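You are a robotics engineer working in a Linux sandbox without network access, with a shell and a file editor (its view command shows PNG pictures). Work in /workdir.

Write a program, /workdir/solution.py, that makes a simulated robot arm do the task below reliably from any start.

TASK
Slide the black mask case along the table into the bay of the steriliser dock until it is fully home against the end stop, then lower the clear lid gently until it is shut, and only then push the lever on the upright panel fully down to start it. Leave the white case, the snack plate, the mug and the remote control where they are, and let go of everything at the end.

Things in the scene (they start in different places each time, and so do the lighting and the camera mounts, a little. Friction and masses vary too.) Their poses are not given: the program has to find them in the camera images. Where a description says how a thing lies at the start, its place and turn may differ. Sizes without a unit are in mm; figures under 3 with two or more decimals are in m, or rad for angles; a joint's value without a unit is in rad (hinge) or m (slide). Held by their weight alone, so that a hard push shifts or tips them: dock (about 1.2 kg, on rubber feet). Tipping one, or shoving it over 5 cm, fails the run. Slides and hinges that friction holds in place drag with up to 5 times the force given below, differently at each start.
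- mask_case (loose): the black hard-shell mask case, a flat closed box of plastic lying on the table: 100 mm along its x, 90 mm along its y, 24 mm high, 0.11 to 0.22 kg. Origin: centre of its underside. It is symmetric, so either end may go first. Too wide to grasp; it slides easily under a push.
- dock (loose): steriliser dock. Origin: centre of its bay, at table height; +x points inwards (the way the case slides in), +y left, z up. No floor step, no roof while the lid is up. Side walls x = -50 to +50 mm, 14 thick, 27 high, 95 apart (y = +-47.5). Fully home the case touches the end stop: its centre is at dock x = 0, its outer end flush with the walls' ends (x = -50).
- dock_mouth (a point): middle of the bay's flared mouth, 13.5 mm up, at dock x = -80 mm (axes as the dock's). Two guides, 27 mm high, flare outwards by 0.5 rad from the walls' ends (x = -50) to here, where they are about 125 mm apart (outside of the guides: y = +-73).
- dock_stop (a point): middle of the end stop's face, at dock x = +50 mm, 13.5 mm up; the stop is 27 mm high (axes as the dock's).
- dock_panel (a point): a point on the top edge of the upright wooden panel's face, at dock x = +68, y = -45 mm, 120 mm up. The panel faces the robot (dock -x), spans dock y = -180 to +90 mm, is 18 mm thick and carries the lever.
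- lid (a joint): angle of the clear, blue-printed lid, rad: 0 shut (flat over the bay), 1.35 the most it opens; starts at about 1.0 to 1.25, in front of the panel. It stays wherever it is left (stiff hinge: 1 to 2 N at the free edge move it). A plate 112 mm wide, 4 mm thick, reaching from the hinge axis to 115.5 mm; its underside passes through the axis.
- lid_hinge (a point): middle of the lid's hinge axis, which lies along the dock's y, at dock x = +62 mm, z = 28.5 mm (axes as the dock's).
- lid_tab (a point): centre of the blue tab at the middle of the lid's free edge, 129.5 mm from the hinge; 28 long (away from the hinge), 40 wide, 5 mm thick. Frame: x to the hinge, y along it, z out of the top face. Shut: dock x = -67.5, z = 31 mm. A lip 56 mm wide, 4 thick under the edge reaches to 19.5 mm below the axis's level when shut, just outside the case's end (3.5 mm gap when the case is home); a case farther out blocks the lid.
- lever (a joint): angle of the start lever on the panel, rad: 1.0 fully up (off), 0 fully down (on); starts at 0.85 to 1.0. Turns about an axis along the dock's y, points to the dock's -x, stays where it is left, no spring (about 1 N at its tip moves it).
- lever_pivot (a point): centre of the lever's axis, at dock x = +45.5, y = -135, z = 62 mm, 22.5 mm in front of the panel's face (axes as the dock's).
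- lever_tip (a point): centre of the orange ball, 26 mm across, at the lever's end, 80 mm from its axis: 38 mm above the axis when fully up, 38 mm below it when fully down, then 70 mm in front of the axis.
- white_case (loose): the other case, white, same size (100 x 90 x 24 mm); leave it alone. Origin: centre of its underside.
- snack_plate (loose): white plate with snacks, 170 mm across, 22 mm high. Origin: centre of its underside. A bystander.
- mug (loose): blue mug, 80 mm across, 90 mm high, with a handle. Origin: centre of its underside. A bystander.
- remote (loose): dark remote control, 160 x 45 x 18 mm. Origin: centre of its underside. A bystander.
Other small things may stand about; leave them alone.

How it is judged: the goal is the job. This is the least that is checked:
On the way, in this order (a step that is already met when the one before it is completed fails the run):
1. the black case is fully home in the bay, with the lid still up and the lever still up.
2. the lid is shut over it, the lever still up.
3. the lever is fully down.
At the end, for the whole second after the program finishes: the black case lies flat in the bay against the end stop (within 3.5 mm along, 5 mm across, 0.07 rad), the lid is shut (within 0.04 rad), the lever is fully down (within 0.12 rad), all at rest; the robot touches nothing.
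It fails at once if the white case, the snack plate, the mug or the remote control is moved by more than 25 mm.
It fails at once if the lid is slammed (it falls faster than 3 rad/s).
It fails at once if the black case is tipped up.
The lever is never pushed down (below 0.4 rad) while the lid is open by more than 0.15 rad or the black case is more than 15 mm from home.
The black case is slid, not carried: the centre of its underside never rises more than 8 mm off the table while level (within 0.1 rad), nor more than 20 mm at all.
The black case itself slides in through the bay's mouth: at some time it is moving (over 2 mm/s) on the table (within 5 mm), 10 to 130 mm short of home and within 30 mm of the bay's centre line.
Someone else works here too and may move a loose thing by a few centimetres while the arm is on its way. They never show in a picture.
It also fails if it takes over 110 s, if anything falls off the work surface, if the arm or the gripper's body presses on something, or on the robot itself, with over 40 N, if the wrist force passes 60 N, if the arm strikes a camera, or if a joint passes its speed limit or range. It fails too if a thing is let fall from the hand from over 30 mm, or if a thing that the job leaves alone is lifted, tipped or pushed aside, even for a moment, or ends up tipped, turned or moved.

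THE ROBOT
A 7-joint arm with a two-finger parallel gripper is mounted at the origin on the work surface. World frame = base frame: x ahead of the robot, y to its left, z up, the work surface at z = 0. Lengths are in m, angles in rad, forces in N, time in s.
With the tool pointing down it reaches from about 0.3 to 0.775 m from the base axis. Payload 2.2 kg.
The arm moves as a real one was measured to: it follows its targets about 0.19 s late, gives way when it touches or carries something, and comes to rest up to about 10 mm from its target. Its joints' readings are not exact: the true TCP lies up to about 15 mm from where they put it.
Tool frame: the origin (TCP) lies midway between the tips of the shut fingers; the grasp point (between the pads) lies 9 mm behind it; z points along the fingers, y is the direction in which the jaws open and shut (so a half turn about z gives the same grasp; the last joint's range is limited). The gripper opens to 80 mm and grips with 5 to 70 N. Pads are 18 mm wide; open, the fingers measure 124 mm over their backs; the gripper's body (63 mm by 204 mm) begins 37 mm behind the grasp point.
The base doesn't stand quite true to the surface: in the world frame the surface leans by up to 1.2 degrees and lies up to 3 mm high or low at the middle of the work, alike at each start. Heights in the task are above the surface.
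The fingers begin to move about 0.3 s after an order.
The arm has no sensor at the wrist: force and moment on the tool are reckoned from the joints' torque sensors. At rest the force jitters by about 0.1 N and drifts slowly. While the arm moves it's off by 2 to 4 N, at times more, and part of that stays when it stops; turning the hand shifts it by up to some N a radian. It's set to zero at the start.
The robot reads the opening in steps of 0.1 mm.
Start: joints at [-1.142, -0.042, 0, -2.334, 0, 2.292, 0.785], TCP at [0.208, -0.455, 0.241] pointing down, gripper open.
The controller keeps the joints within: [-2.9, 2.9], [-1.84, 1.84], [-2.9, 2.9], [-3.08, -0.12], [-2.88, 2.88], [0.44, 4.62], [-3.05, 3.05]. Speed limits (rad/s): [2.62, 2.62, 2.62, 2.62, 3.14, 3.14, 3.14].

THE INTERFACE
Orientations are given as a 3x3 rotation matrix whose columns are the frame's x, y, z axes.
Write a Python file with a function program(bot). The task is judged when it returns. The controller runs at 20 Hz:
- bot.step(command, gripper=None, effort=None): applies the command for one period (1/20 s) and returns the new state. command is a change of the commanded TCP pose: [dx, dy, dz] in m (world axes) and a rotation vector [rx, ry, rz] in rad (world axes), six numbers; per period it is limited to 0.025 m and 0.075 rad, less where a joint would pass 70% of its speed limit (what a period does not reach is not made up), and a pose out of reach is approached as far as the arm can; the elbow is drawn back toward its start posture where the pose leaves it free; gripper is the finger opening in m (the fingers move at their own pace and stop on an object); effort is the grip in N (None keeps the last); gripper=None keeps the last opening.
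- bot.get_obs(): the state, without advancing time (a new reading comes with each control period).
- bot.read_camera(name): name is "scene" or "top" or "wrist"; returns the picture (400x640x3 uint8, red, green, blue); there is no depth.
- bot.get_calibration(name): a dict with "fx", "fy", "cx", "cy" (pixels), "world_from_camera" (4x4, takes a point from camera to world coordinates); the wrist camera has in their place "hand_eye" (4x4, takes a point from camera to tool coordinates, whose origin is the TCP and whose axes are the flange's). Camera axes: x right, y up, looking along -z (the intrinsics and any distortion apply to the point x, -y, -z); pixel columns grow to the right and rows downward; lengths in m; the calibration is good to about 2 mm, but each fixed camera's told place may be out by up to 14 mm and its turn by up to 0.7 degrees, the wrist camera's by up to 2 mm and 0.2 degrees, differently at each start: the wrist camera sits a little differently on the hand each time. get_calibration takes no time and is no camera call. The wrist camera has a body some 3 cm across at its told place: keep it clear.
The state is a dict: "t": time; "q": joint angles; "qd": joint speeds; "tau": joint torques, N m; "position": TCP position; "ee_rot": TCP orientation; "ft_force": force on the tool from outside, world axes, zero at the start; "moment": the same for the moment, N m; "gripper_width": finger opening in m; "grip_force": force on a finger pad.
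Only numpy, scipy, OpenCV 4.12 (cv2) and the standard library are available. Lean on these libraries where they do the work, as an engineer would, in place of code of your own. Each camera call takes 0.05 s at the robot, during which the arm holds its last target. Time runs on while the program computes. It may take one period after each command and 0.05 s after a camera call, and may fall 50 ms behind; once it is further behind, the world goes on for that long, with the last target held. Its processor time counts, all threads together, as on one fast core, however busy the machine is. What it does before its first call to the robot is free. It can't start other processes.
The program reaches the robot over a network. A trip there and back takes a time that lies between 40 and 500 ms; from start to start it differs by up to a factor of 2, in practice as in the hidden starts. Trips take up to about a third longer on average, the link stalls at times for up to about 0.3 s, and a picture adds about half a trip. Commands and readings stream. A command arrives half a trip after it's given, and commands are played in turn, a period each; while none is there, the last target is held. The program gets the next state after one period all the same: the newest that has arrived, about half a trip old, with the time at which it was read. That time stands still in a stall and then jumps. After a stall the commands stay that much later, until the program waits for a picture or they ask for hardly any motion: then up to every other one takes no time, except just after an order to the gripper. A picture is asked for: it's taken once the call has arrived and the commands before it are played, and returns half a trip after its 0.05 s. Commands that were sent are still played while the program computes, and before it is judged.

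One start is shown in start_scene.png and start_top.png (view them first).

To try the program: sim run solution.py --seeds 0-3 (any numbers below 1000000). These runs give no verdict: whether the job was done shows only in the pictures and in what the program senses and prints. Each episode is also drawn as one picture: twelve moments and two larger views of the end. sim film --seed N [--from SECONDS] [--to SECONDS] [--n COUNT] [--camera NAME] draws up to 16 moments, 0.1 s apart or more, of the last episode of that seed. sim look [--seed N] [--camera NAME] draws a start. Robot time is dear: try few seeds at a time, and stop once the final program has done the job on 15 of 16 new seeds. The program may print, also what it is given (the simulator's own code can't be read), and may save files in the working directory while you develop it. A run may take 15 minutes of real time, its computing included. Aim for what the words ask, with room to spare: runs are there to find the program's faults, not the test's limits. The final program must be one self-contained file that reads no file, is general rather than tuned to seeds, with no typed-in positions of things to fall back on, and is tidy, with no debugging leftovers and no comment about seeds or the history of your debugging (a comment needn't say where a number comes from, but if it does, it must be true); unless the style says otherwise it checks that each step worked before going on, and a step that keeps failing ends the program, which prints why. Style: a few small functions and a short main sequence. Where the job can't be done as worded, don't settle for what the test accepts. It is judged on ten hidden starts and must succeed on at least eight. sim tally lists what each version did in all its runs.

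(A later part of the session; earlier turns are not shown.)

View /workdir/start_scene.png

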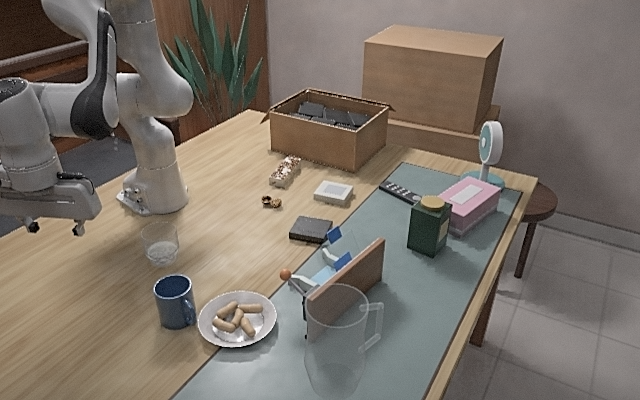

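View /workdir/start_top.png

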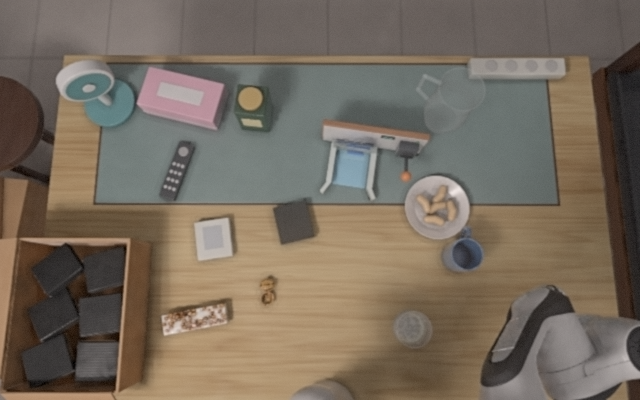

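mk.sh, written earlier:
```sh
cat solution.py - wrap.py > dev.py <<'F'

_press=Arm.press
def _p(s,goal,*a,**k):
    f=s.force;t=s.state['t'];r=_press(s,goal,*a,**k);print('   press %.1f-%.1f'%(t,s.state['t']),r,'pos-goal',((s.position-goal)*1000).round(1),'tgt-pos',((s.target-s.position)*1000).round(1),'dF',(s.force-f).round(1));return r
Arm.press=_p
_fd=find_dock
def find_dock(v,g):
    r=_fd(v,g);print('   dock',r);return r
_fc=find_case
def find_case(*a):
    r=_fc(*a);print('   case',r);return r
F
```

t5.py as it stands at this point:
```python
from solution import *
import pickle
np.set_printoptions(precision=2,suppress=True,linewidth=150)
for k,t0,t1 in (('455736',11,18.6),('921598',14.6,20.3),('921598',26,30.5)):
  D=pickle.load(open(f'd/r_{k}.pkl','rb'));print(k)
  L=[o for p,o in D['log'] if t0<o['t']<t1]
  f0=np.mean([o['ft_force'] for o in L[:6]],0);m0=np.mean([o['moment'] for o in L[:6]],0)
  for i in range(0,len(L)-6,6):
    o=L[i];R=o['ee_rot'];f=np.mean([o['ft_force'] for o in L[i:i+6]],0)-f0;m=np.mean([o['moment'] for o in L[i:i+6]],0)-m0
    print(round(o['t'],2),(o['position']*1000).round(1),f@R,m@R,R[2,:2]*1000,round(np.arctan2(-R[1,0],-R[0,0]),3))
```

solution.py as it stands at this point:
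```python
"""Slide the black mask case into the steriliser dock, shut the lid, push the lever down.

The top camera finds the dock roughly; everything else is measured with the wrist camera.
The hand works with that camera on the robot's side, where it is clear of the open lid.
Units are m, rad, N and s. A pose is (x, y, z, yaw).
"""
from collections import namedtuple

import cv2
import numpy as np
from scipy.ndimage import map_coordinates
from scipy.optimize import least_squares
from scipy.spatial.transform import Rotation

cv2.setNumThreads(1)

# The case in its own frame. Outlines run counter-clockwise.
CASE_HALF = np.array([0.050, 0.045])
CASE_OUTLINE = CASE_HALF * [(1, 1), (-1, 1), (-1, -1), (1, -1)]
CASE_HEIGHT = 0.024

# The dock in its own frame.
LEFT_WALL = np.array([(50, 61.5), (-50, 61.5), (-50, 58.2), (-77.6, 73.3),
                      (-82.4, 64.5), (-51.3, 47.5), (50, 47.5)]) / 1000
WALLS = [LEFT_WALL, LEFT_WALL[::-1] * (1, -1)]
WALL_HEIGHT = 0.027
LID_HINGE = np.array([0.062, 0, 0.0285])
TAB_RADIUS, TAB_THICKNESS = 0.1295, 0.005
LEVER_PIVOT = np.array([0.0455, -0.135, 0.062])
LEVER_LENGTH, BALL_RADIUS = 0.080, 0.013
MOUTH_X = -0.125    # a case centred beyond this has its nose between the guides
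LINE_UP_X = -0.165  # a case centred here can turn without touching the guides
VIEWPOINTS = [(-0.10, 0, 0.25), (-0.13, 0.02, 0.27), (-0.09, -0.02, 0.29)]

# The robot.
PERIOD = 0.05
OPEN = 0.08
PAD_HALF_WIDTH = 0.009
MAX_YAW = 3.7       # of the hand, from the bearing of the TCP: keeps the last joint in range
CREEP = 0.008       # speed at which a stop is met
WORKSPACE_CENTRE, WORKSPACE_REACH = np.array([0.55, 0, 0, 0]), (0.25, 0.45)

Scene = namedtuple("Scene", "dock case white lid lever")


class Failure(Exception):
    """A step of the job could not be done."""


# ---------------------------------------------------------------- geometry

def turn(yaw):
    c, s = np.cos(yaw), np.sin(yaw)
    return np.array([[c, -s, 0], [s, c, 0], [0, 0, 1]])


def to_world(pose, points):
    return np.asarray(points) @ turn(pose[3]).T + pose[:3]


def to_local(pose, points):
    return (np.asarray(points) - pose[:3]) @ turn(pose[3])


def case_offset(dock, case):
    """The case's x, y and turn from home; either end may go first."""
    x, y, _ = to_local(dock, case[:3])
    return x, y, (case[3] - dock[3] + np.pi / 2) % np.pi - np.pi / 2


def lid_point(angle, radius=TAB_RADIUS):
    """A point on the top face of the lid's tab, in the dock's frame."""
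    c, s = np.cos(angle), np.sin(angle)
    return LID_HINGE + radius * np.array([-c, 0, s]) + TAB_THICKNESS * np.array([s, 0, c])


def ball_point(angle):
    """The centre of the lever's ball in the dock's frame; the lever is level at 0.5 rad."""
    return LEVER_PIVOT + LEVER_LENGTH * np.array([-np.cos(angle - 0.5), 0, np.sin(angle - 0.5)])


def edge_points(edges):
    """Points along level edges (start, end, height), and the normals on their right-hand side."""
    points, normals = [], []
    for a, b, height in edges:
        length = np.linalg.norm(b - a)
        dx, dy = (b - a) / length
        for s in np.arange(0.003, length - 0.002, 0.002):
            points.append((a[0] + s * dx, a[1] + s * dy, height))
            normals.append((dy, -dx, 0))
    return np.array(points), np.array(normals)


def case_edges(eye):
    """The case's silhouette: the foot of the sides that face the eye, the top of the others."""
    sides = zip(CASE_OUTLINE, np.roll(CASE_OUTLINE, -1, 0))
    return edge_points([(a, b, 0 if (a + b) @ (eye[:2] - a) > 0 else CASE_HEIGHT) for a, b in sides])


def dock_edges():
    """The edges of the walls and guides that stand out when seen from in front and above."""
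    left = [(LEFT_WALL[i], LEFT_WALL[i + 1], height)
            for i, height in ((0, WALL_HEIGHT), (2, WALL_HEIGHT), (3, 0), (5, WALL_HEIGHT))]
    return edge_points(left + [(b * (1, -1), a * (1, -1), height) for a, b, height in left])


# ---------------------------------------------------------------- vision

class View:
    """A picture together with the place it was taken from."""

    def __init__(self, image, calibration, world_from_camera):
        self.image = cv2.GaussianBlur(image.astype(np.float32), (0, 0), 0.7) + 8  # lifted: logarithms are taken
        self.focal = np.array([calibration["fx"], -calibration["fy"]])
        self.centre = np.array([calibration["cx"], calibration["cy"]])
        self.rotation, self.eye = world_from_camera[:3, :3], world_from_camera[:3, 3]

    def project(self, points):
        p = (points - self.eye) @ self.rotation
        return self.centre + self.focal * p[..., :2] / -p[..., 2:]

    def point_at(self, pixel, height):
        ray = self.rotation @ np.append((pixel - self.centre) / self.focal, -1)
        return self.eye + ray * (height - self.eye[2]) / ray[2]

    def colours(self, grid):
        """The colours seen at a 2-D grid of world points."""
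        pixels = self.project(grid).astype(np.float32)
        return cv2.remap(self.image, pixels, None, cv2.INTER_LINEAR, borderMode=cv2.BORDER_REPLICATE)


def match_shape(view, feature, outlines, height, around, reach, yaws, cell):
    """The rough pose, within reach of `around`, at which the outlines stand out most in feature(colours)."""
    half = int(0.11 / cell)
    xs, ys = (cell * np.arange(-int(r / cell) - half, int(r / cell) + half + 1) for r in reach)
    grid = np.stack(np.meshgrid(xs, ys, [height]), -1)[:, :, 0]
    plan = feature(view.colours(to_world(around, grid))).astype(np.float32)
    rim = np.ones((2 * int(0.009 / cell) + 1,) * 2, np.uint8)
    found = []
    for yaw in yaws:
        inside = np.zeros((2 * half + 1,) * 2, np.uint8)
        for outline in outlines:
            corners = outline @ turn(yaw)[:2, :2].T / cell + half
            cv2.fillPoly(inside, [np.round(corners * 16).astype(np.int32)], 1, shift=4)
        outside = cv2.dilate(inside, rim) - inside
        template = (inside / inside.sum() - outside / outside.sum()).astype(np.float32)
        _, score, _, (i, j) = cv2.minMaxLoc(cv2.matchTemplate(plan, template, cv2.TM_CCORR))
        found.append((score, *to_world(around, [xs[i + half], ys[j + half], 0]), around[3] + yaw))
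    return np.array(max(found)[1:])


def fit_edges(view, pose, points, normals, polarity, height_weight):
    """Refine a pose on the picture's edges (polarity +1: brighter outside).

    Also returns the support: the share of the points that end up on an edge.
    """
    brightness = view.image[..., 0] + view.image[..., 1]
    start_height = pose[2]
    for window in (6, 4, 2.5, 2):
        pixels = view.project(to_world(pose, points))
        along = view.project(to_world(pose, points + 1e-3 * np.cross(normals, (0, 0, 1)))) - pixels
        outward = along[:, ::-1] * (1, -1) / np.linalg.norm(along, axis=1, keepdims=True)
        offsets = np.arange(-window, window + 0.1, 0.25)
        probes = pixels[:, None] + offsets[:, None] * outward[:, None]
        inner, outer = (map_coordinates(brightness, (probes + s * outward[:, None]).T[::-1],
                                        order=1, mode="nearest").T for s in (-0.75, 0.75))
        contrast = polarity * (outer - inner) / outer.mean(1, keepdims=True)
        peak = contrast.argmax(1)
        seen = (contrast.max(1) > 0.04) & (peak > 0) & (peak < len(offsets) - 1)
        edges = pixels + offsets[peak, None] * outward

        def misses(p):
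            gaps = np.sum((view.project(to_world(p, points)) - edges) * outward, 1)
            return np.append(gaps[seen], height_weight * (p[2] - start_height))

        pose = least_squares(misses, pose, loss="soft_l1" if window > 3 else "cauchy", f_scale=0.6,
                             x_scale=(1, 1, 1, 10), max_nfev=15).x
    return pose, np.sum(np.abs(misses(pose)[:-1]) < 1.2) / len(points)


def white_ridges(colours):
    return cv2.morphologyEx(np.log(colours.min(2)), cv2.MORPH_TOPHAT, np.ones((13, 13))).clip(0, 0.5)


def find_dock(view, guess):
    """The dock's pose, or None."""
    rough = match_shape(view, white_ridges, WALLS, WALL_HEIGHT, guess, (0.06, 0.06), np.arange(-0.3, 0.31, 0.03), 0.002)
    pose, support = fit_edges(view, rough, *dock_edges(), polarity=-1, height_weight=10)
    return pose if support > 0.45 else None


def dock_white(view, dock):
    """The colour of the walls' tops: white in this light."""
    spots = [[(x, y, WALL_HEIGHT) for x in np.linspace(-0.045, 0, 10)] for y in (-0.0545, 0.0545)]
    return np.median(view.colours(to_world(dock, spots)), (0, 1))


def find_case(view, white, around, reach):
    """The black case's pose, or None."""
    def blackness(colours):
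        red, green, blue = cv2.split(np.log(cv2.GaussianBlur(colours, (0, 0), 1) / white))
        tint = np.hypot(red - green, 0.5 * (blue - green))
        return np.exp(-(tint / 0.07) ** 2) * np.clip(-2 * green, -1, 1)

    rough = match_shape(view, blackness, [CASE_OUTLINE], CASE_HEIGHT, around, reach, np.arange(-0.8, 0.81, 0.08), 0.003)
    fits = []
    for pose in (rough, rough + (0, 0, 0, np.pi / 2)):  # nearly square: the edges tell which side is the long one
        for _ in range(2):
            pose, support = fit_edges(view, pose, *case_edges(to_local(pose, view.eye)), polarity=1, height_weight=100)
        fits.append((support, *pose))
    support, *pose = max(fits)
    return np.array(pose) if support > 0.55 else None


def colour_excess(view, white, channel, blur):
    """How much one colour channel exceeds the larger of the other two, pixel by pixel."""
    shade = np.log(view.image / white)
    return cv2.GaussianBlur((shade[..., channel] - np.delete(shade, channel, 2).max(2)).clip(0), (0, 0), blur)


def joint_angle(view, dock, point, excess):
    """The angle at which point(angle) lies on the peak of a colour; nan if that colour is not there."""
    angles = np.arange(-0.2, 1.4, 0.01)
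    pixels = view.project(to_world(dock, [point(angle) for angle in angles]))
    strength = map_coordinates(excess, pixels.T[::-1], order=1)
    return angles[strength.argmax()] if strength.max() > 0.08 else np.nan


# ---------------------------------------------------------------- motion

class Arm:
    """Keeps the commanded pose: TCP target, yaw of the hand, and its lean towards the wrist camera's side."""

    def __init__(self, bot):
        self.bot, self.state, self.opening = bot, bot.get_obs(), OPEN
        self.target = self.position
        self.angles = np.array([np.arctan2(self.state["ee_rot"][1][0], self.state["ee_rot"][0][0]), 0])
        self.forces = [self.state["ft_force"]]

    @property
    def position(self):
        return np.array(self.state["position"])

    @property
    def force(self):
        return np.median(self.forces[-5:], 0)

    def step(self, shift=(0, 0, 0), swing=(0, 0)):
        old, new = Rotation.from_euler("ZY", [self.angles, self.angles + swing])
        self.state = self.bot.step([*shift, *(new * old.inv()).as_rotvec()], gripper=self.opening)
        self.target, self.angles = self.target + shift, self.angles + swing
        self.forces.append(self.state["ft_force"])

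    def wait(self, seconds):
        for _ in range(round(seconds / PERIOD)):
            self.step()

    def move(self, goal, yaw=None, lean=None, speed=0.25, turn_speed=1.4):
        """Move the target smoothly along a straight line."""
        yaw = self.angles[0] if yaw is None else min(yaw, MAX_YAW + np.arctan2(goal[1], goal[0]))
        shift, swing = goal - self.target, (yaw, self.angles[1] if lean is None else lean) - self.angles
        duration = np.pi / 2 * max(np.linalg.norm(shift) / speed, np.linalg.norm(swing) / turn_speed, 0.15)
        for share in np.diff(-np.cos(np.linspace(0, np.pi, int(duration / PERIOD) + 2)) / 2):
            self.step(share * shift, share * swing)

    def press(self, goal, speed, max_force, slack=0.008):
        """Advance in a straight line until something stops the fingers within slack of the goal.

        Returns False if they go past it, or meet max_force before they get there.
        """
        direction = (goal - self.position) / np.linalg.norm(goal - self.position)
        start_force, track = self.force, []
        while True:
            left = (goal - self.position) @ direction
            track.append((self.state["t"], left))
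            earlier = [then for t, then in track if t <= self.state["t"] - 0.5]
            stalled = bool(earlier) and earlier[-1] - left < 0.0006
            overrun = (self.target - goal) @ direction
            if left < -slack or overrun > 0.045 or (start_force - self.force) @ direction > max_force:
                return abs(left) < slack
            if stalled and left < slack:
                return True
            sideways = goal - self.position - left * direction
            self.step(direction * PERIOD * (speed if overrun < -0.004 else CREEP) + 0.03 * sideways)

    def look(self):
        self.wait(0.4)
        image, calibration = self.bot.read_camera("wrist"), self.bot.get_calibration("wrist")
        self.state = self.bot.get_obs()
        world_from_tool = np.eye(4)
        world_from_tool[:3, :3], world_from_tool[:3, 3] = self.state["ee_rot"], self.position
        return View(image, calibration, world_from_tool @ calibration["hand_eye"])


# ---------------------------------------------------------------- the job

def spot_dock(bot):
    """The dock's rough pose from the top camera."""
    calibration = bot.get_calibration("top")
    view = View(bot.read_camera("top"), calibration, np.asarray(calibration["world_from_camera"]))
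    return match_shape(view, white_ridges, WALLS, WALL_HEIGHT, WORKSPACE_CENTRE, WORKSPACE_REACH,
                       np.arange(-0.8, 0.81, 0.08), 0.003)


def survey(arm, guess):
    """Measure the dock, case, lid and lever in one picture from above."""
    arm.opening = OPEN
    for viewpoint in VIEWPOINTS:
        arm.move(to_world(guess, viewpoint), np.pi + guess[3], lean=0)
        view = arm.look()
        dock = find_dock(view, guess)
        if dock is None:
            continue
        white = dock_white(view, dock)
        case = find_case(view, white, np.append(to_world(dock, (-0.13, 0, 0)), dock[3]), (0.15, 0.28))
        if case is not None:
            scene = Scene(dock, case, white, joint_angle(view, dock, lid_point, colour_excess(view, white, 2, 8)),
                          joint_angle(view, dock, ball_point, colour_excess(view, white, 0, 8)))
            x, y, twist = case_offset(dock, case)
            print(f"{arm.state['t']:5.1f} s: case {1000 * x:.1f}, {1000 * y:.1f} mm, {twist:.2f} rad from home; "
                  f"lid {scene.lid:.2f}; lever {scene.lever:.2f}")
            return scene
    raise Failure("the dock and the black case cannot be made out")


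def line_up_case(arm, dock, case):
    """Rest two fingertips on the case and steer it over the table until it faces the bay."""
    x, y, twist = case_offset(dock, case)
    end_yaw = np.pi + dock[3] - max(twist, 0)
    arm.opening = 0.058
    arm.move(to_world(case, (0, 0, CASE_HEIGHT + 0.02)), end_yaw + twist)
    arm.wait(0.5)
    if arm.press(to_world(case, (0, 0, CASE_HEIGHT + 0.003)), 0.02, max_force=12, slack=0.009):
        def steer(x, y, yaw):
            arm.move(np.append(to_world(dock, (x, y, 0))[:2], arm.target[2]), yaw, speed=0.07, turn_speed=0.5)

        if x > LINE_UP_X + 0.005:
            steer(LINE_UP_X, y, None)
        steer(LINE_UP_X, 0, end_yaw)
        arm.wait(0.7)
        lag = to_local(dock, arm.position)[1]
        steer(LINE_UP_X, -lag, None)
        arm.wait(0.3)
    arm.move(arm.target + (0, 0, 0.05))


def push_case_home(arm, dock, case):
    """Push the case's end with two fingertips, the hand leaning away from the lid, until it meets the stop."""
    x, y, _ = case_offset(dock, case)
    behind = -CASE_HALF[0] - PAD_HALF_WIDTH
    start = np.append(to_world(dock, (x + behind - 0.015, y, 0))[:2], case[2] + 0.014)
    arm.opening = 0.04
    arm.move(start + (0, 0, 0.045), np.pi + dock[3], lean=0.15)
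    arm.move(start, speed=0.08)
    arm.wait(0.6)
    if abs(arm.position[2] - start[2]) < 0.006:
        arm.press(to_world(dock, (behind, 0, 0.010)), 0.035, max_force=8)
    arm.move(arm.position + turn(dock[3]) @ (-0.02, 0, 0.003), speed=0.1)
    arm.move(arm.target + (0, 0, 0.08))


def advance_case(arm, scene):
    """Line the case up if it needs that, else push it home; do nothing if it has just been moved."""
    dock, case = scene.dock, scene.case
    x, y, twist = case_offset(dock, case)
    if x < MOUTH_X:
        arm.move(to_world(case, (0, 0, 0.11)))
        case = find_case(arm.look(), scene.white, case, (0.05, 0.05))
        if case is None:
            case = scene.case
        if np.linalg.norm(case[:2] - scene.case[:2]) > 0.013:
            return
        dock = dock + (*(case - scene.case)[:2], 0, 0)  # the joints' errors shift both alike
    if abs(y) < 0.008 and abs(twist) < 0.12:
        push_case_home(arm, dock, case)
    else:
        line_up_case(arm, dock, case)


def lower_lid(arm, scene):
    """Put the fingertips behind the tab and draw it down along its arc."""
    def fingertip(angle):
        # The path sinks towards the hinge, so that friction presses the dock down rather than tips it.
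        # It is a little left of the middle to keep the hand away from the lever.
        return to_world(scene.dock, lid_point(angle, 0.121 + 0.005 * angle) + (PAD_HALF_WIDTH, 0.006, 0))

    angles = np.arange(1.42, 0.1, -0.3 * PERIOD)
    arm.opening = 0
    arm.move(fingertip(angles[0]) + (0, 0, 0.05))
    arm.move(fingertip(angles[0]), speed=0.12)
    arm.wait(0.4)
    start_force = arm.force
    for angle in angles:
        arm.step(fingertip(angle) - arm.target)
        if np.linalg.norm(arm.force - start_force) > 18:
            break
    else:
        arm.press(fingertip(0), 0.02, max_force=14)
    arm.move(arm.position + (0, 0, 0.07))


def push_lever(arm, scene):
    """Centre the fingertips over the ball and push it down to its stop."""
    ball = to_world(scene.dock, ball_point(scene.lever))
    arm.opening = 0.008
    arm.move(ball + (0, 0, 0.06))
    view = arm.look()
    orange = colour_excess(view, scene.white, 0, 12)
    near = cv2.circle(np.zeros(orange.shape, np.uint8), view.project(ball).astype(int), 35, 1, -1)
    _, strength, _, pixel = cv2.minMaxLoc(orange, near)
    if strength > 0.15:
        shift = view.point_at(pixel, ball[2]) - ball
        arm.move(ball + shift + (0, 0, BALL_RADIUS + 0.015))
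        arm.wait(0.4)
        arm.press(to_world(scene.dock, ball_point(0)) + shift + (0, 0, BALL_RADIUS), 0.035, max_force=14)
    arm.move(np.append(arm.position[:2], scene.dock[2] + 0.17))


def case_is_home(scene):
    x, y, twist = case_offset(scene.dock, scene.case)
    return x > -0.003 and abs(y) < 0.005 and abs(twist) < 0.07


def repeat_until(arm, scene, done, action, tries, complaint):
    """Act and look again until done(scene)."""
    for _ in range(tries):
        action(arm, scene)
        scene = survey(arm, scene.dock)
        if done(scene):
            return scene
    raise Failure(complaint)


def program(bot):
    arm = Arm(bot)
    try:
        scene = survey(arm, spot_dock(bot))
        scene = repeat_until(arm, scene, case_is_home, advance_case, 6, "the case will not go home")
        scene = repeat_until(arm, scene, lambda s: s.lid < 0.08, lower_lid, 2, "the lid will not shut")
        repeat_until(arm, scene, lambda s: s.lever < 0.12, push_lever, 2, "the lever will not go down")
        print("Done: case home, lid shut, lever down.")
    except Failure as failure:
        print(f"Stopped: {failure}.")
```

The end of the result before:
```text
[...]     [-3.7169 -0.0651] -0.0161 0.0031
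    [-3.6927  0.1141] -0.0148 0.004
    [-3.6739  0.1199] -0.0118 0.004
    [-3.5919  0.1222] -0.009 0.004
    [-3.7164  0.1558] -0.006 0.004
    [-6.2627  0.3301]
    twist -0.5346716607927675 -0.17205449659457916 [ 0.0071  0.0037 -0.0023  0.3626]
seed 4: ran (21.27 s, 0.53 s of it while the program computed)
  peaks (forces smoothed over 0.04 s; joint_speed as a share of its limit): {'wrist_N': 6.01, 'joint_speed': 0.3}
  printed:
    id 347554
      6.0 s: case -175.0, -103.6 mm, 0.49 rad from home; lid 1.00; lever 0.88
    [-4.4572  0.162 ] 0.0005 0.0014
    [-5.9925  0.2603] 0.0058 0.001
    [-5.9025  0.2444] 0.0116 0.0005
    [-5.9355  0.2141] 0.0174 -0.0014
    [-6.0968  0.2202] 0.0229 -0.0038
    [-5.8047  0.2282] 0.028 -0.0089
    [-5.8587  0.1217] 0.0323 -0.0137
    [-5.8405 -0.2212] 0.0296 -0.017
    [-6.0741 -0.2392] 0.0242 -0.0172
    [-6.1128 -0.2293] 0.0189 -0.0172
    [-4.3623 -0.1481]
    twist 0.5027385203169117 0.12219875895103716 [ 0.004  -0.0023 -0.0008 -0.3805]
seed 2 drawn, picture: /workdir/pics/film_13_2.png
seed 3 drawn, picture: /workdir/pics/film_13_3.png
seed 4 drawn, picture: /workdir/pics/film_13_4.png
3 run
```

```bash
cd /workdir; python3 - <<'E'
s=open('solution.py').read()
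def rep(a,b):
    global s
    assert s.count(a)==1,a
    s=s.replace(a,b)
def between(a,b,new):
    global s
    i=s.index(a);j=s.index(b,i) if b else len(s);s=s[:i]+new+s[j:]
rep('from scipy.spatial','from scipy.signal import find_peaks\nfrom scipy.spatial')
rep('WORKSPACE_CENTRE,','DOWN = np.array([0, 0, -1])\nWORKSPACE_CENTRE,')
between('def joint_angle','# ---------------------------------------------------------------- motion','''def joint_angle(view, dock, point, excess):
    """The lowest angle at which point(angle) lies on a peak of a colour; nan if there is none."""
    angles = np.arange(-0.3, 1.5, 0.01)
    pixels = view.project(to_world(dock, [point(angle) for angle in angles]))
    peaks, _ = find_peaks(map_coordinates(excess, pixels.T[::-1], order=1), height=0.15, prominence=0.005)
    return angles[peaks[0]] if len(peaks) else np.nan


''')
between('    def press','        start_force, track','''    def press(self, goal, direction, speed, max_force, slack=0.01):
        """Advance along the line through the goal until something stops the fingers.

        Returns whether that happened within slack of the goal.
        """
''')
rep('self.state["t"] - 0.5]','self.state["t"] - 0.7]')
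between('def survey','def advance_case','''def locate_case(view, dock, white):
    """The case's pose, in the bay or in front of it, or None."""
    case = find_case(view, white, np.append(to_world(dock, (-0.13, 0, 0)), dock[3]), (0.15, 0.28))
    if case is not None and case_offset(dock, case)[0] > -CASE_HALF[0]:
        # The walls crowd its sides and spoil the range, but it stands on the same floor as they do.
        case[:3] = view.point_at(view.project(case[:3]), dock[2])
    return case


def survey(arm, guess, with_case):
    """Measure the dock, lid, lever and (while the lid does not cover it) the case in one picture."""
    arm.opening = OPEN
    for viewpoint in VIEWPOINTS:
        arm.move(to_world(guess, viewpoint), np.pi + guess[3], lean=0)
        view = arm.look()
        dock = find_dock(view, guess)
        if dock is None:
            continue
        white = dock_white(view, dock)
        case = locate_case(view, dock, white) if with_case else None
        if case is not None or not with_case:
            return Scene(dock, case, white, lid=joint_angle(view, dock, lid_point, colour_excess(view, white, BLUE, 8)),
                         lever=joint_angle(view, dock, ball_point, colour_excess(view, white, RED, 8)))
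    raise Failure("the dock cannot be made out" if dock is None else "the black case cannot be made out")


def line_up_case(arm, dock, case):
    """Rest two fingertips on the case and steer it over the table until it faces the bay."""
    def steer(x, y, yaw=None):
        arm.move(np.append(to_world(dock, (x, y, 0))[:2], arm.target[2]), yaw, speed=0.07, turn_speed=0.5)

    _, y, twist = case_offset(dock, case)
    end_yaw = np.pi + dock[3] - max(twist, 0)
    arm.opening = 0.062
    arm.move(to_world(case, (0, 0, CASE_HEIGHT + 0.022)), end_yaw + twist)
    arm.wait(0.5)
    if arm.press(to_world(case, (0, 0, CASE_HEIGHT + 0.003)), DOWN, 0.02, max_force=12):
        # The path bows away from the guides; the case also turns more readily while it slides.
        steer(LINE_UP_X - 0.03, y / 2, end_yaw + twist / 2)
        steer(LINE_UP_X, 0, end_yaw)
        arm.wait(0.7)
        steer(LINE_UP_X, -to_local(dock, arm.position)[1])  # make up what the arm has given way
        arm.wait(0.3)
    arm.move(arm.target + (0, 0, 0.05))


def push_case_home(arm, dock, case):
    """Push the case's end with two fingertips, the hand leaning away from the lid, until it meets the stop."""
    x, y, twist = case_offset(dock, case)
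    behind, inwards = -CASE_HALF[0] - PAD_HALF_WIDTH, turn(dock[3])[:, 0]
    start = to_world(dock, (x + behind - 0.018, y - CASE_HALF[0] * np.sin(twist), 0))
    start[2] = case[2] + 0.014
    arm.opening = 0.044
    arm.move(start + (0, 0, 0.045), np.pi + dock[3], lean=0.15)
    arm.move(start, speed=0.08)
    arm.wait(0.6)
    if abs(arm.position[2] - start[2]) < 0.006:
        arm.press(to_world(dock, (behind, 0, 0.010)), inwards, 0.035, max_force=8)
    arm.move(arm.position - 0.02 * inwards + (0, 0, 0.003), speed=0.1)
    arm.move(arm.target + (0, 0, 0.08))


''')
rep('abs(twist) < 0.12','abs(twist) < 0.2')
rep('fingertip(0), 0.02','fingertip(0), DOWN, 0.02')
rep('scene.white, 0, 12','scene.white, RED, 12')
rep('BALL_RADIUS), 0.035','BALL_RADIUS), DOWN, 0.035')
rep('Scene = named','RED, BLUE = 0, 2\n\nScene = named')
rep('''    ball = to_world(scene.dock, ball_point(scene.lever))
''','''    if np.isnan(scene.lever):
        return
    ball = to_world(scene.dock, ball_point(scene.lever))
''')
between('def repeat_until',None,'''def describe(scene):
    text = f"lid at {scene.lid:.2f} rad, lever at {scene.lever:.2f} rad"
    if scene.case is not None:
        x, y, twist = case_offset(scene.dock, scene.case)
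        text += f", case {1000 * x:.1f} mm, {1000 * y:.1f} mm and {twist:.2f} rad from home"
    return text


def repeat(arm, scene, action, until, tries, with_case=False):
    """Act and look again until the scene shows that the step has worked."""
    for _ in range(tries):
        action(arm, scene)
        scene = survey(arm, scene.dock, with_case)
        print(f"{arm.state['t']:5.1f} s, after {action.__name__}: {describe(scene)}")
        if until(scene):
            return scene
    raise Failure(f"{action.__name__} did not work in {tries} tries")


def program(bot):
    arm = Arm(bot)
    try:
        scene = survey(arm, spot_dock(bot), with_case=True)
        print(f"{arm.state['t']:5.1f} s, at the start: {describe(scene)}")
        scene = repeat(arm, scene, advance_case, case_is_home, tries=6, with_case=True)
        scene = repeat(arm, scene, lower_lid, lambda s: s.lid < 0.08, tries=2)
        repeat(arm, scene, push_lever, lambda s: s.lever < 0.12, tries=2)
        print("Done: case home, lid shut, lever down.")
    except Failure as failure:
        print(f"Stopped: {failure}.")
''')
open('solution.py','w').write(s)
E
cat > t6.py <<'E'
from solution import *
import pickle
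for k,g in (('455736',[.639,-.058,.011,-.038]),):
  D=pickle.load(open(f'd/r_{k}.pkl','rb'));cal=D['cal']
  for s in D['shots'][1:]:
    if s[2]['position'][2]<.2: continue
    T=np.eye(4);T[:3,:3]=s[2]['ee_rot'];T[:3,3]=s[2]['position'];v=View(s[1],cal['wrist'],T@cal['wrist']['hand_eye'])
    d=find_dock(v,np.array(g));w=dock_white(v,d);print(describe(Scene(d,locate_case(v,d,w),w,joint_angle(v,d,lid_point,colour_excess(v,w,2,8)),joint_angle(v,d,ball_point,colour_excess(v,w,0,8)))))
E
python3 t6.py; sh mk.sh; sim run dev.py --seeds 4,7
```

```text
seed 4: stopped at 35.42 s: the force at the wrist passed 60 N (35.42 s, 0.78 s of it while the program computed)
  peaks (forces smoothed over 0.04 s; joint_speed as a share of its limit): {'wrist_N': 60.02, 'joint_speed': 0.39}
  printed:
    id 347554
       dock [ 0.6302  0.0274  0.0076 -0.0011]
       case [ 0.4551 -0.076   0.0024  0.4931]
      6.0 s: case -175.0, -103.6 mm, 0.49 rad from home; lid 1.00; lever 0.88
       case [ 0.4526 -0.0744  0.0017  0.5013]
       press 9.1-11.5 True pos-goal [1.8 0.3 1.8] tgt-pos [  5.5  -2.4 -10.8] dF [-2.4  1.8  4.5]
       dock [ 0.6302  0.0272  0.0073 -0.0009]
       case [ 0.4599  0.0254 -0.      0.1035]
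     17.6 s: case -170.3, -2.0 mm, 0.10 rad from home; lid 1.00; lever 0.95
       case [0.4611 0.0288 0.0007 0.1097]
       press 21.8-28.4 True pos-goal [-2.2 -0.8 -0.8] tgt-pos [ 9.7  0.9 -3.7] dF [-2.7 -0.8  0.4]
       dock [ 0.6301  0.0271  0.0076 -0.0011]
       case [ 0.6415  0.027  -0.0059  1.575 ]
     31.1 s: case 11.4, -0.1 mm, -1.57 rad from home; lid 0.99; lever 0.94
seed 7: ran (34.03 s, 1.23 s of it while the program computed)
  peaks (forces smoothed over 0.04 s; joint_speed as a share of its limit): {'wrist_N': 6.21, 'joint_speed': 0.36}
  printed:
    id 135666
       dock [ 0.6165  0.1034  0.0094 -0.086 ]
       case [ 0.4507  0.0568  0.0016 -0.1526]
      5.7 s: case -161.2, -60.7 mm, -0.07 rad from home; lid 1.18; lever 0.84
       case [ 0.4514  0.0589  0.0033 -0.1444]
       press 8.8-11.7 True pos-goal [ 2.5  0.2 -1. ] tgt-pos [  5.7   1.3 -11.5] dF [-1.   1.4  3.2]
       dock [ 0.6167  0.1034  0.0091 -0.0871]
       case [ 0.4496  0.1168  0.0022 -0.0768]
     16.7 s: case -167.6, -1.1 mm, 0.01 rad from home; lid 1.18; lever 0.85
       case [ 0.4508  0.1199  0.0024 -0.0688]
       press 20.9-27.1 True pos-goal [-3.2 -0.4 -0.5] tgt-pos [ 9.7  0.9 -4.3] dF [-4.  -0.1  0.2]
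       dock [ 0.6162  0.1035  0.0097 -0.0864]
       case None
       dock [ 0.6156  0.1036  0.0091 -0.0882]
       case None
       dock [ 0.6165  0.103   0.0072 -0.0819]
       case None
    Stopped: the dock and the black case cannot be made out.
seed 4 drawn, picture: /workdir/pics/film_15_4.png
seed 7 drawn, picture: /workdir/pics/film_15_7.png
2 run
Traceback (most recent call last):
  File "<stdin>", line 10, in <module>
  File "<stdin>", line 4, in rep
AssertionError: WORKSPACE_CENTRE,
Traceback (most recent call last):
  File "/workdir/t6.py", line 8, in <module>
    d=find_dock(v,np.array(g));w=dock_white(v,d);print(describe(Scene(d,locate_case(v,d,w),w,joint_angle(v,d,lid_point,colour_excess(v,w,2,8)),joint_angle(v,d,ball_point,colour_excess(v,w,0,8)))))
                                                       ^^^^^^^^
NameError: name 'describe' is not defined
```

```bash
cd /workdir; python3 - <<'E'
import pickle,cv2,numpy as np
A=pickle.load(open('d/r_135666.pkl','rb'))['shots']
import os;print(os.listdir('d'))
B=pickle.load(open('d/r_347554.pkl','rb'))['shots'];print([(s[0],round(s[2]['t'],1)) for s in B])
c=lambda s:cv2.resize(s[1][140:390,130:430,::-1],None,fx=2.5,fy=2.5,interpolation=cv2.INTER_CUBIC)
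cv2.imwrite('m.png',np.vstack([np.hstack([c(A[-3]),c(A[-1])]),np.hstack([c(B[1]),c(B[-1])])]))
E
```

View /workdir/m.png

View /workdir/pics/film_15_4.png

```text
['r_921598.pkl', 'probe.pkl', 'r_455736.pkl', 'r_347554.pkl', 'r_873448.pkl', 'r_135666.pkl', 'r_595251.pkl', 'v_473080.pkl']
[('top', 0.2), ('wrist', 6.0), ('wrist', 8.0), ('wrist', 17.6), ('wrist', 19.6), ('wrist', 31.1)]
```

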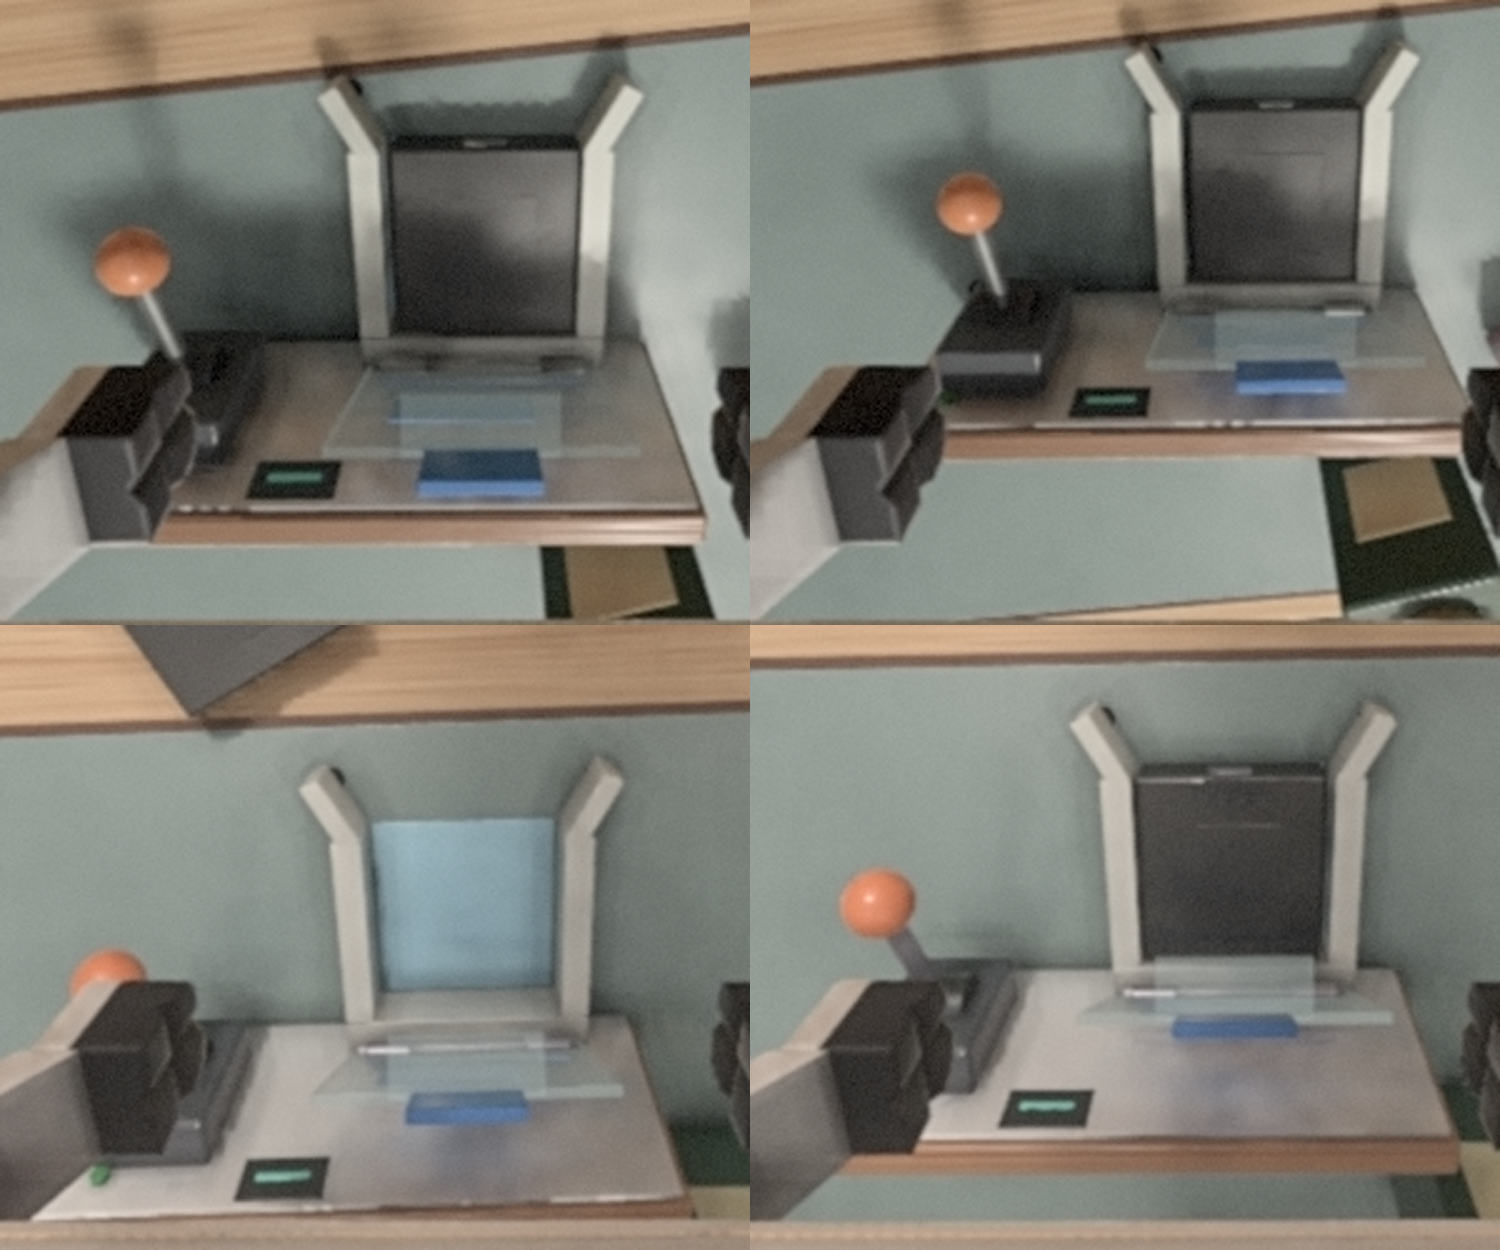

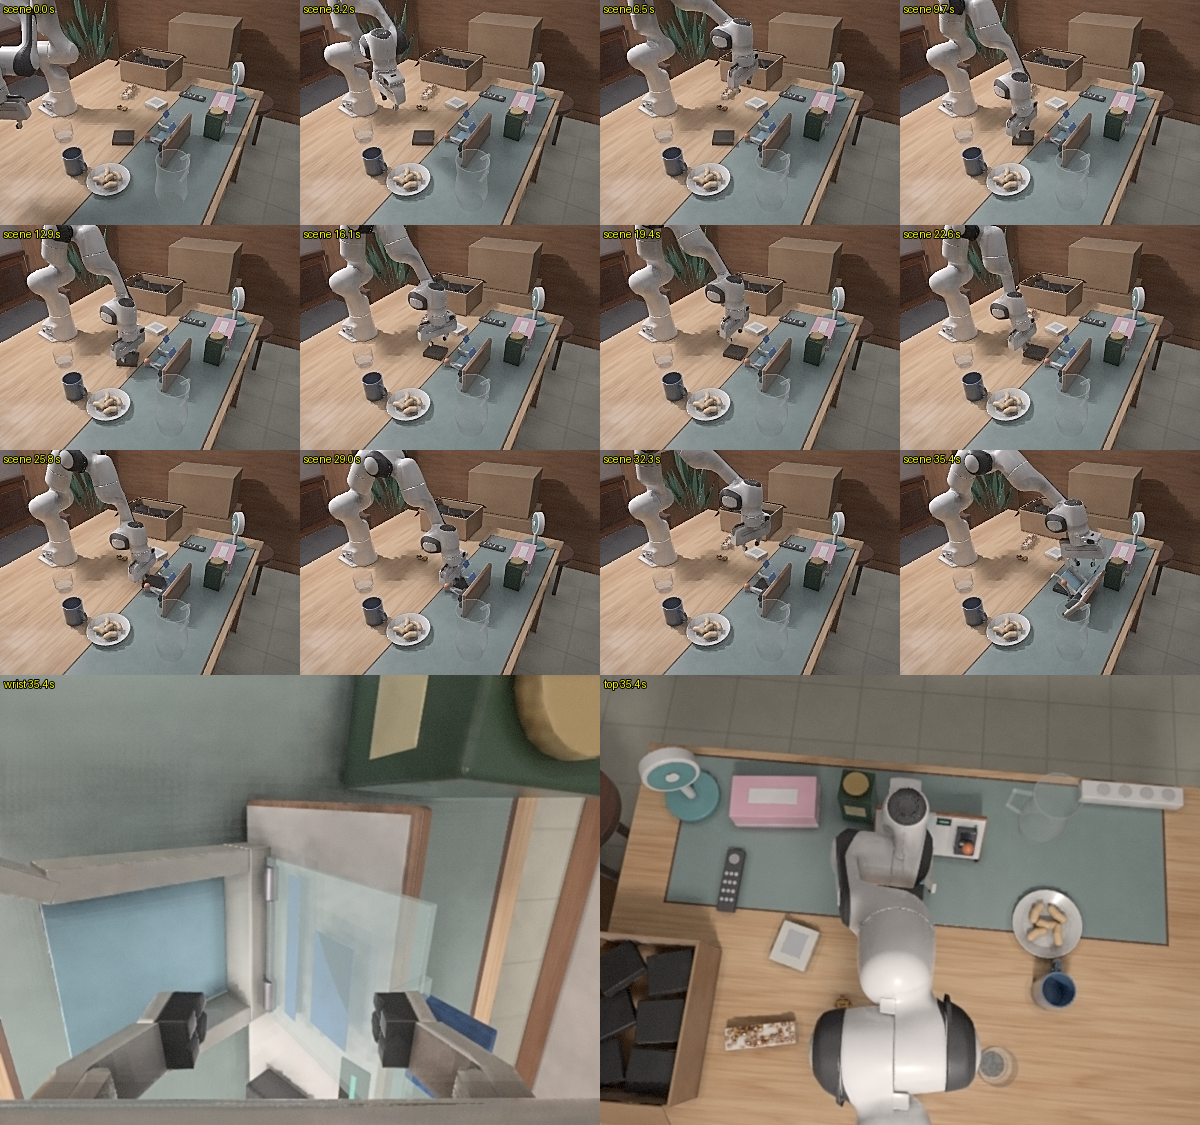

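```bash
cd /workdir; cat > ed.py <<'E'
s=open('solution.py').read()
def rep(a,b):
    global s
    assert s.count(a)==1,a
    s=s.replace(a,b)
def between(a,b,new):
    global s
    i=s.index(a);j=s.index(b,i) if b else len(s);s=s[:i]+new+s[j:]
def save(): open('solution.py','w').write(s)
E
python3 - <<'E' &&
from ed import *
rep('from scipy.spatial','from scipy.signal import find_peaks\nfrom scipy.spatial')
rep('WORKSPACE_CENTRE, WORKSPACE_REACH =','DOWN = np.array([0, 0, -1])\nWORKSPACE_CENTRE, WORKSPACE_REACH =')
rep('PAD_HALF_WIDTH = 0.009\n','PAD_HALF_WIDTH = 0.009\nHAND_HALF = np.array([0.032, 0.102])\nCOLLISION_FORCE = 30\n')
rep('LINE_UP_X = -0.165 ','CLEAR_X = -0.030    # the hand stays on this side of the open lid\nLINE_UP_X = -0.165 ')
rep('polarity, height_weight):','polarity, heights):')
rep('(polarity +1: brighter outside).','(polarity +1: brighter outside), its z between the two heights.')
rep('    start_height = pose[2]\n','    bounds = np.tile([[-np.inf], [np.inf]], 4)\n    bounds[:, 2] = heights\n')
rep('''            gaps = np.sum((view.project(to_world(p, points)) - edges) * outward, 1)
            return np.append(gaps[seen], height_weight * (p[2] - start_height))
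''','''            return np.sum((view.project(to_world(p, points)) - edges) * outward, 1)[seen]
''')
rep('''        edges = pixels + offsets''','''        if seen.sum() < 10:
            return pose, 0
        edges = pixels + offsets''')
rep('least_squares(misses, pose, loss','least_squares(misses, pose, bounds=bounds, loss')
rep('misses(pose)[:-1]','misses(pose)')
rep('polarity=-1, height_weight=10','polarity=-1, heights=(-0.04, 0.04)')
between('def find_case','def colour_excess','''def blackness(colours, white):
    """Near 1 where the colours are dark and have no tint, else 0 or less."""
    red, green, blue = cv2.split(np.log(cv2.GaussianBlur(colours, (0, 0), 1) / white))
    tint = np.hypot(red - green, 0.5 * (blue - green))
    return np.exp(-(tint / 0.07) ** 2) * np.clip(-2 * green, -1, 1)


def find_case(view, white, around, reach):
    """The pose of the black case on the open table, or None."""
    rough = match_shape(view, lambda colours: blackness(colours, white), [CASE_OUTLINE], CASE_HEIGHT,
                        around, reach, np.arange(-0.8, 0.81, 0.08), 0.003)
    fits = []
    for pose in (rough, rough + (0, 0, 0, np.pi / 2)):  # nearly square: the edges tell which side is the long one
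        for _ in range(2):
            pose, support = fit_edges(view, pose, *case_edges(to_local(pose, view.eye)), polarity=1,
                                      heights=around[2] + np.array([-0.015, 0.015]))
        fits.append((support, *pose))
    support, *pose = max(fits)
    return np.array(pose) if support > 0.55 else None


def find_case_in_bay(view, dock, white):
    """The pose of a case held between the walls, from where its two ends are, or None."""
    xs = np.arange(-0.05, 0.006, 0.00025)

    def strip(xs, height):
        ys = np.outer((-1, 1), np.linspace(0.015, 0.04, 12)).ravel()  # leaves out the catch in the middle
        return view.colours(to_world(dock, np.stack(np.meshgrid(xs, ys, [height]), -1)[:, :, 0]))

    def contrast(end, height):
        outer, inner = (np.log(strip(xs + end * (CASE_HALF[0] + d), height).sum(2)) for d in (0.0015, -0.0015))
        return np.median(outer - inner, 0).clip(0)

    evidence = np.sqrt(contrast(-1, 0) * contrast(1, CASE_HEIGHT))
    x = xs[evidence.argmax()]
    dark = blackness(strip(x + np.linspace(-0.04, 0.04, 30), CASE_HEIGHT), white).mean()
    return np.append(to_world(dock, (x, 0, 0)), dock[3]) if evidence.max() > 0.1 and dark > 0.2 else None


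''')
between('def joint_angle','# ---------------------------------------------------------------- motion','''def joint_angle(view, dock, point, excess):
    """The lowest angle at which point(angle) lies on a peak of a colour; nan if there is none."""
    angles = np.arange(-0.3, 1.5, 0.01)
    pixels = view.project(to_world(dock, [point(angle) for angle in angles]))
    peaks, _ = find_peaks(map_coordinates(excess, pixels.T[::-1], order=1), height=0.15, prominence=0.005)
    return angles[peaks[0]] if len(peaks) else np.nan


''')
rep('''            self.step(share * shift, share * swing)
''','''            self.step(share * shift, share * swing)
            if np.linalg.norm(self.force) > COLLISION_FORCE:
                for _ in range(10):
                    self.step(0.3 * (self.position - self.target))
                raise Failure("the hand has run into something")
''')
between('    def press','        start_force, track','''    def press(self, goal, direction, speed, max_force, slack=0.01):
        """Advance along the line through the goal until something stops the fingers.

        Returns whether that happened within slack of the goal.
        """
''')
rep('self.state["t"] - 0.5]','self.state["t"] - 0.7]')
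between('def survey','def advance_case','''def survey(arm, guess, with_case):
    """Measure the dock, lid, lever and (while the lid does not cover it) the case in one picture."""
    arm.opening = OPEN
    for viewpoint in VIEWPOINTS:
        arm.move(to_world(guess, viewpoint), np.pi + guess[3], lean=0)
        view = arm.look()
        dock = find_dock(view, guess)
        if dock is None:
            continue
        white, case = dock_white(view, dock), None
        if with_case:
            case = find_case_in_bay(view, dock, white)
            if case is None:
                case = find_case(view, white, np.append(to_world(dock, (-0.17, 0, 0)), dock[3]), (0.12, 0.28))
            if case is None:
                continue
        lid = joint_angle(view, dock, lid_point, colour_excess(view, white, BLUE, 8))
        lever = joint_angle(view, dock, ball_point, colour_excess(view, white, RED, 8))
        return Scene(dock, case, white, lid, lever)
    raise Failure("the dock cannot be made out" if dock is None else "the black case cannot be made out")


def line_up_case(arm, dock, case):
    """Rest two fingertips on the case and steer it over the table until it faces the bay."""
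    def steer(x, y, yaw=None):
        arm.move(np.append(to_world(dock, (x, y, 0))[:2], arm.target[2]), yaw, speed=0.07, turn_speed=0.5)

    x, y, twist = case_offset(dock, case)
    if x + HAND_HALF @ np.abs([np.cos(twist), np.sin(twist)]) > CLEAR_X:
        raise Failure("the case lies askew too close to the dock for the hand to get at it")
    end_yaw = np.pi + dock[3] - max(twist, 0)
    arm.opening = 0.062
    arm.move(to_world(case, (0, 0, CASE_HEIGHT + 0.022)), end_yaw + twist)
    arm.wait(0.5)
    if arm.press(to_world(case, (0, 0, CASE_HEIGHT + 0.003)), DOWN, 0.02, max_force=12):
        # The path bows away from the guides; the case also turns more readily while it slides.
        steer(LINE_UP_X - 0.03, y / 2, end_yaw + twist / 2)
        steer(LINE_UP_X, 0, end_yaw)
        arm.wait(0.7)
        steer(LINE_UP_X, -to_local(dock, arm.position)[1])  # make up what the arm has given way
        arm.wait(0.3)
    arm.move(arm.target + (0, 0, 0.05))


def push_case_home(arm, dock, case):
    """Push the case's end with two fingertips, the hand leaning away from the lid, until it meets the stop."""
    x, y, twist = case_offset(dock, case)
    behind, inwards = -CASE_HALF[0] - PAD_HALF_WIDTH, turn(dock[3])[:, 0]
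    start = to_world(dock, (x + behind - 0.018, y - CASE_HALF[0] * np.sin(twist), 0))
    start[2] = case[2] + 0.014
    arm.opening = 0.044
    arm.move(start + (0, 0, 0.045), np.pi + dock[3], lean=0.15)
    arm.move(start, speed=0.08)
    arm.wait(0.6)
    if abs(arm.position[2] - start[2]) < 0.006:
        arm.press(to_world(dock, (behind, 0, 0.010)), inwards, 0.035, max_force=8)
    arm.move(arm.position - 0.02 * inwards + (0, 0, 0.003), speed=0.1)
    arm.move(arm.target + (0, 0, 0.08))


''')
rep('abs(twist) < 0.12','abs(twist) < 0.2')
rep('''        if np.linalg.norm(case[:2] - scene.case[:2]) > 0.013:
''','''        *shift, spin = case_offset(scene.case, case)
        if np.linalg.norm(shift) > 0.013 or abs(spin) > 0.1:
''')
rep('fingertip(0), 0.02','fingertip(0), DOWN, 0.02')
rep('scene.white, 0, 12','scene.white, RED, 12')
rep('BALL_RADIUS), 0.035','BALL_RADIUS), DOWN, 0.035')
rep('Scene = named','RED, BLUE = 0, 2\n\nScene = named')
rep('''    ball = to_world(scene.dock, ball_point(scene.lever))
''','''    if np.isnan(scene.lever):
        return
    ball = to_world(scene.dock, ball_point(scene.lever))
''')
between('def repeat_until',None,'''def describe(scene):
    text = f"lid at {scene.lid:.2f} rad, lever at {scene.lever:.2f} rad"
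    if scene.case is not None:
        x, y, twist = case_offset(scene.dock, scene.case)
        text += f", case {1000 * x:.1f} mm, {1000 * y:.1f} mm and {twist:.2f} rad from home"
    return text


def repeat(arm, scene, action, until, tries, with_case=False):
    """Act and look again until the scene shows that the step has worked."""
    for _ in range(tries):
        action(arm, scene)
        scene = survey(arm, scene.dock, with_case)
        print(f"{arm.state['t']:5.1f} s, after {action.__name__}: {describe(scene)}")
        if until(scene):
            return scene
    raise Failure(f"{action.__name__} did not work in {tries} tries")


def program(bot):
    arm = Arm(bot)
    try:
        scene = survey(arm, spot_dock(bot), with_case=True)
        print(f"{arm.state['t']:5.1f} s, at the start: {describe(scene)}")
        scene = repeat(arm, scene, advance_case, case_is_home, tries=6, with_case=True)
        scene = repeat(arm, scene, lower_lid, lambda s: s.lid < 0.08, tries=2)
        repeat(arm, scene, push_lever, lambda s: s.lever < 0.12, tries=2)
        print("Done: case home, lid shut, lever down.")
    except Failure as failure:
        print(f"Stopped: {failure}.")
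''')
save()
E
cat > t6.py <<'E'
import solution as S,sys,glob,pickle
from solution import *
sup=[];fe=S.fit_edges
def f(*a,**k):
    r=fe(*a,**k);sup.append(round(float(r[1]),2));return r
S.fit_edges=f
def bay(frame,ev,arg):
    if frame.f_code.co_name=='find_case_in_bay' and ev=='return': sup.append('ev %.2f dark %.2f'%(frame.f_locals['evidence'].max(),frame.f_locals['dark']))
sys.setprofile(bay)
class B:
    def __init__(s,D):s.D=D
    def get_calibration(s,n):return s.D['cal'][n]
    def read_camera(s,n):return s.D['shots'][0][1]
for fn in ([f'd/r_{k}.pkl' for k in sys.argv[1:]] or glob.glob('d/r_*')):
  D=pickle.load(open(fn,'rb'));cal=D['cal'];g=spot_dock(B(D));print(fn)
  for s in D['shots'][1:]:
    if s[2]['position'][2]<.2: continue
    T=np.eye(4);T[:3,:3]=s[2]['ee_rot'];T[:3,3]=s[2]['position'];v=View(s[1],cal['wrist'],T@cal['wrist']['hand_eye'])
    sup.clear();g=d=find_dock(v,g);w=dock_white(v,d);c=find_case_in_bay(v,d,w)
    if c is None:c=find_case(v,w,np.append(to_world(d,(-.17,0,0)),d[3]),(.12,.28))
    print('  ',describe(Scene(d,c,w,joint_angle(v,d,lid_point,colour_excess(v,w,2,8)),joint_angle(v,d,ball_point,colour_excess(v,w,0,8)))),'' if c is None else round(1000*(c[2]-d[2])),sup[:2]+sup[3::2])
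E
python3 t6.py
```

```text
d/r_921598.pkl
   lid at 1.22 rad, lever at 0.88 rad, case -166.8 mm, -40.0 mm and -0.53 rad from home -6 [0.77, 'ev 0.03 dark 0.00', 0.96, 0.26]
d/r_455736.pkl
   lid at 1.13 rad, lever at 0.99 rad, case -181.1 mm, 164.7 mm and 0.37 rad from home -12 [0.81, 'ev 0.03 dark 0.00', 0.95, 0.49]
   lid at 1.13 rad, lever at 0.99 rad, case -155.8 mm, 1.9 mm and -0.02 rad from home -7 [0.79, 'ev 0.03 dark 0.00', 0.81, 0.4]
   lid at 1.13 rad, lever at 0.99 rad, case 0.0 mm, 0.0 mm and 0.00 rad from home 0 [0.93, 'ev 0.44 dark 0.99']
   lid at -0.04 rad, lever at 0.99 rad  [0.96, 'ev 0.15 dark 0.19', 0.36, 0.0]
   lid at -0.03 rad, lever at 0.99 rad  [0.96, 'ev 0.14 dark 0.18', 0.53, 0.32]
   lid at -0.05 rad, lever at 0.98 rad  [0.96, 'ev 0.14 dark 0.17', 0.21, 0.21]
d/r_347554.pkl
   lid at 1.00 rad, lever at 0.88 rad, case -175.0 mm, -103.6 mm and 0.49 rad from home -5 [1.0, 'ev 0.03 dark 0.00', 0.97, 0.21]
   lid at 1.00 rad, lever at 0.95 rad, case -170.3 mm, -2.0 mm and 0.10 rad from home -7 [0.99, 'ev 0.04 dark 0.00', 0.93, 0.47]
   lid at nan rad, lever at 0.94 rad, case -1.2 mm, -0.0 mm and 0.00 rad from home 0 [0.99, 'ev 0.26 dark 0.93']
d/r_873448.pkl
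   lid at 1.02 rad, lever at 0.88 rad, case -157.4 mm, 142.6 mm and -0.53 rad from home -11 [0.82, 'ev 0.04 dark 0.00', 0.95, 0.45]
d/r_135666.pkl
   lid at 1.18 rad, lever at 0.84 rad, case -161.2 mm, -60.7 mm and -0.07 rad from home -8 [0.93, 'ev 0.04 dark 0.00', 1.0, 0.47]
   lid at 1.18 rad, lever at 0.85 rad, case -167.6 mm, -1.1 mm and 0.01 rad from home -7 [0.97, 'ev 0.04 dark 0.00', 0.96, 0.25]
   lid at 1.18 rad, lever at 0.84 rad, case 1.5 mm, -0.0 mm and 0.00 rad from home 0 [0.99, 'ev 0.49 dark 0.93']
   lid at 1.18 rad, lever at 0.84 rad, case 1.3 mm, 0.0 mm and 0.00 rad from home 0 [1.0, 'ev 0.46 dark 0.92']
   lid at 1.18 rad, lever at 0.84 rad, case 0.8 mm, -0.0 mm and 0.00 rad from home 0 [0.99, 'ev 0.37 dark 0.94']
d/r_595251.pkl
   lid at 1.18 rad, lever at 0.86 rad, case -186.3 mm, -167.8 mm and -0.62 rad from home -12 [0.78, 'ev 0.02 dark 0.00', 0.88, 0.67]
   lid at 1.18 rad, lever at 0.88 rad, case -155.7 mm, -2.6 mm and -0.04 rad from home -8 [0.79, 'ev 0.03 dark 0.00', 0.82, 0.61]
```

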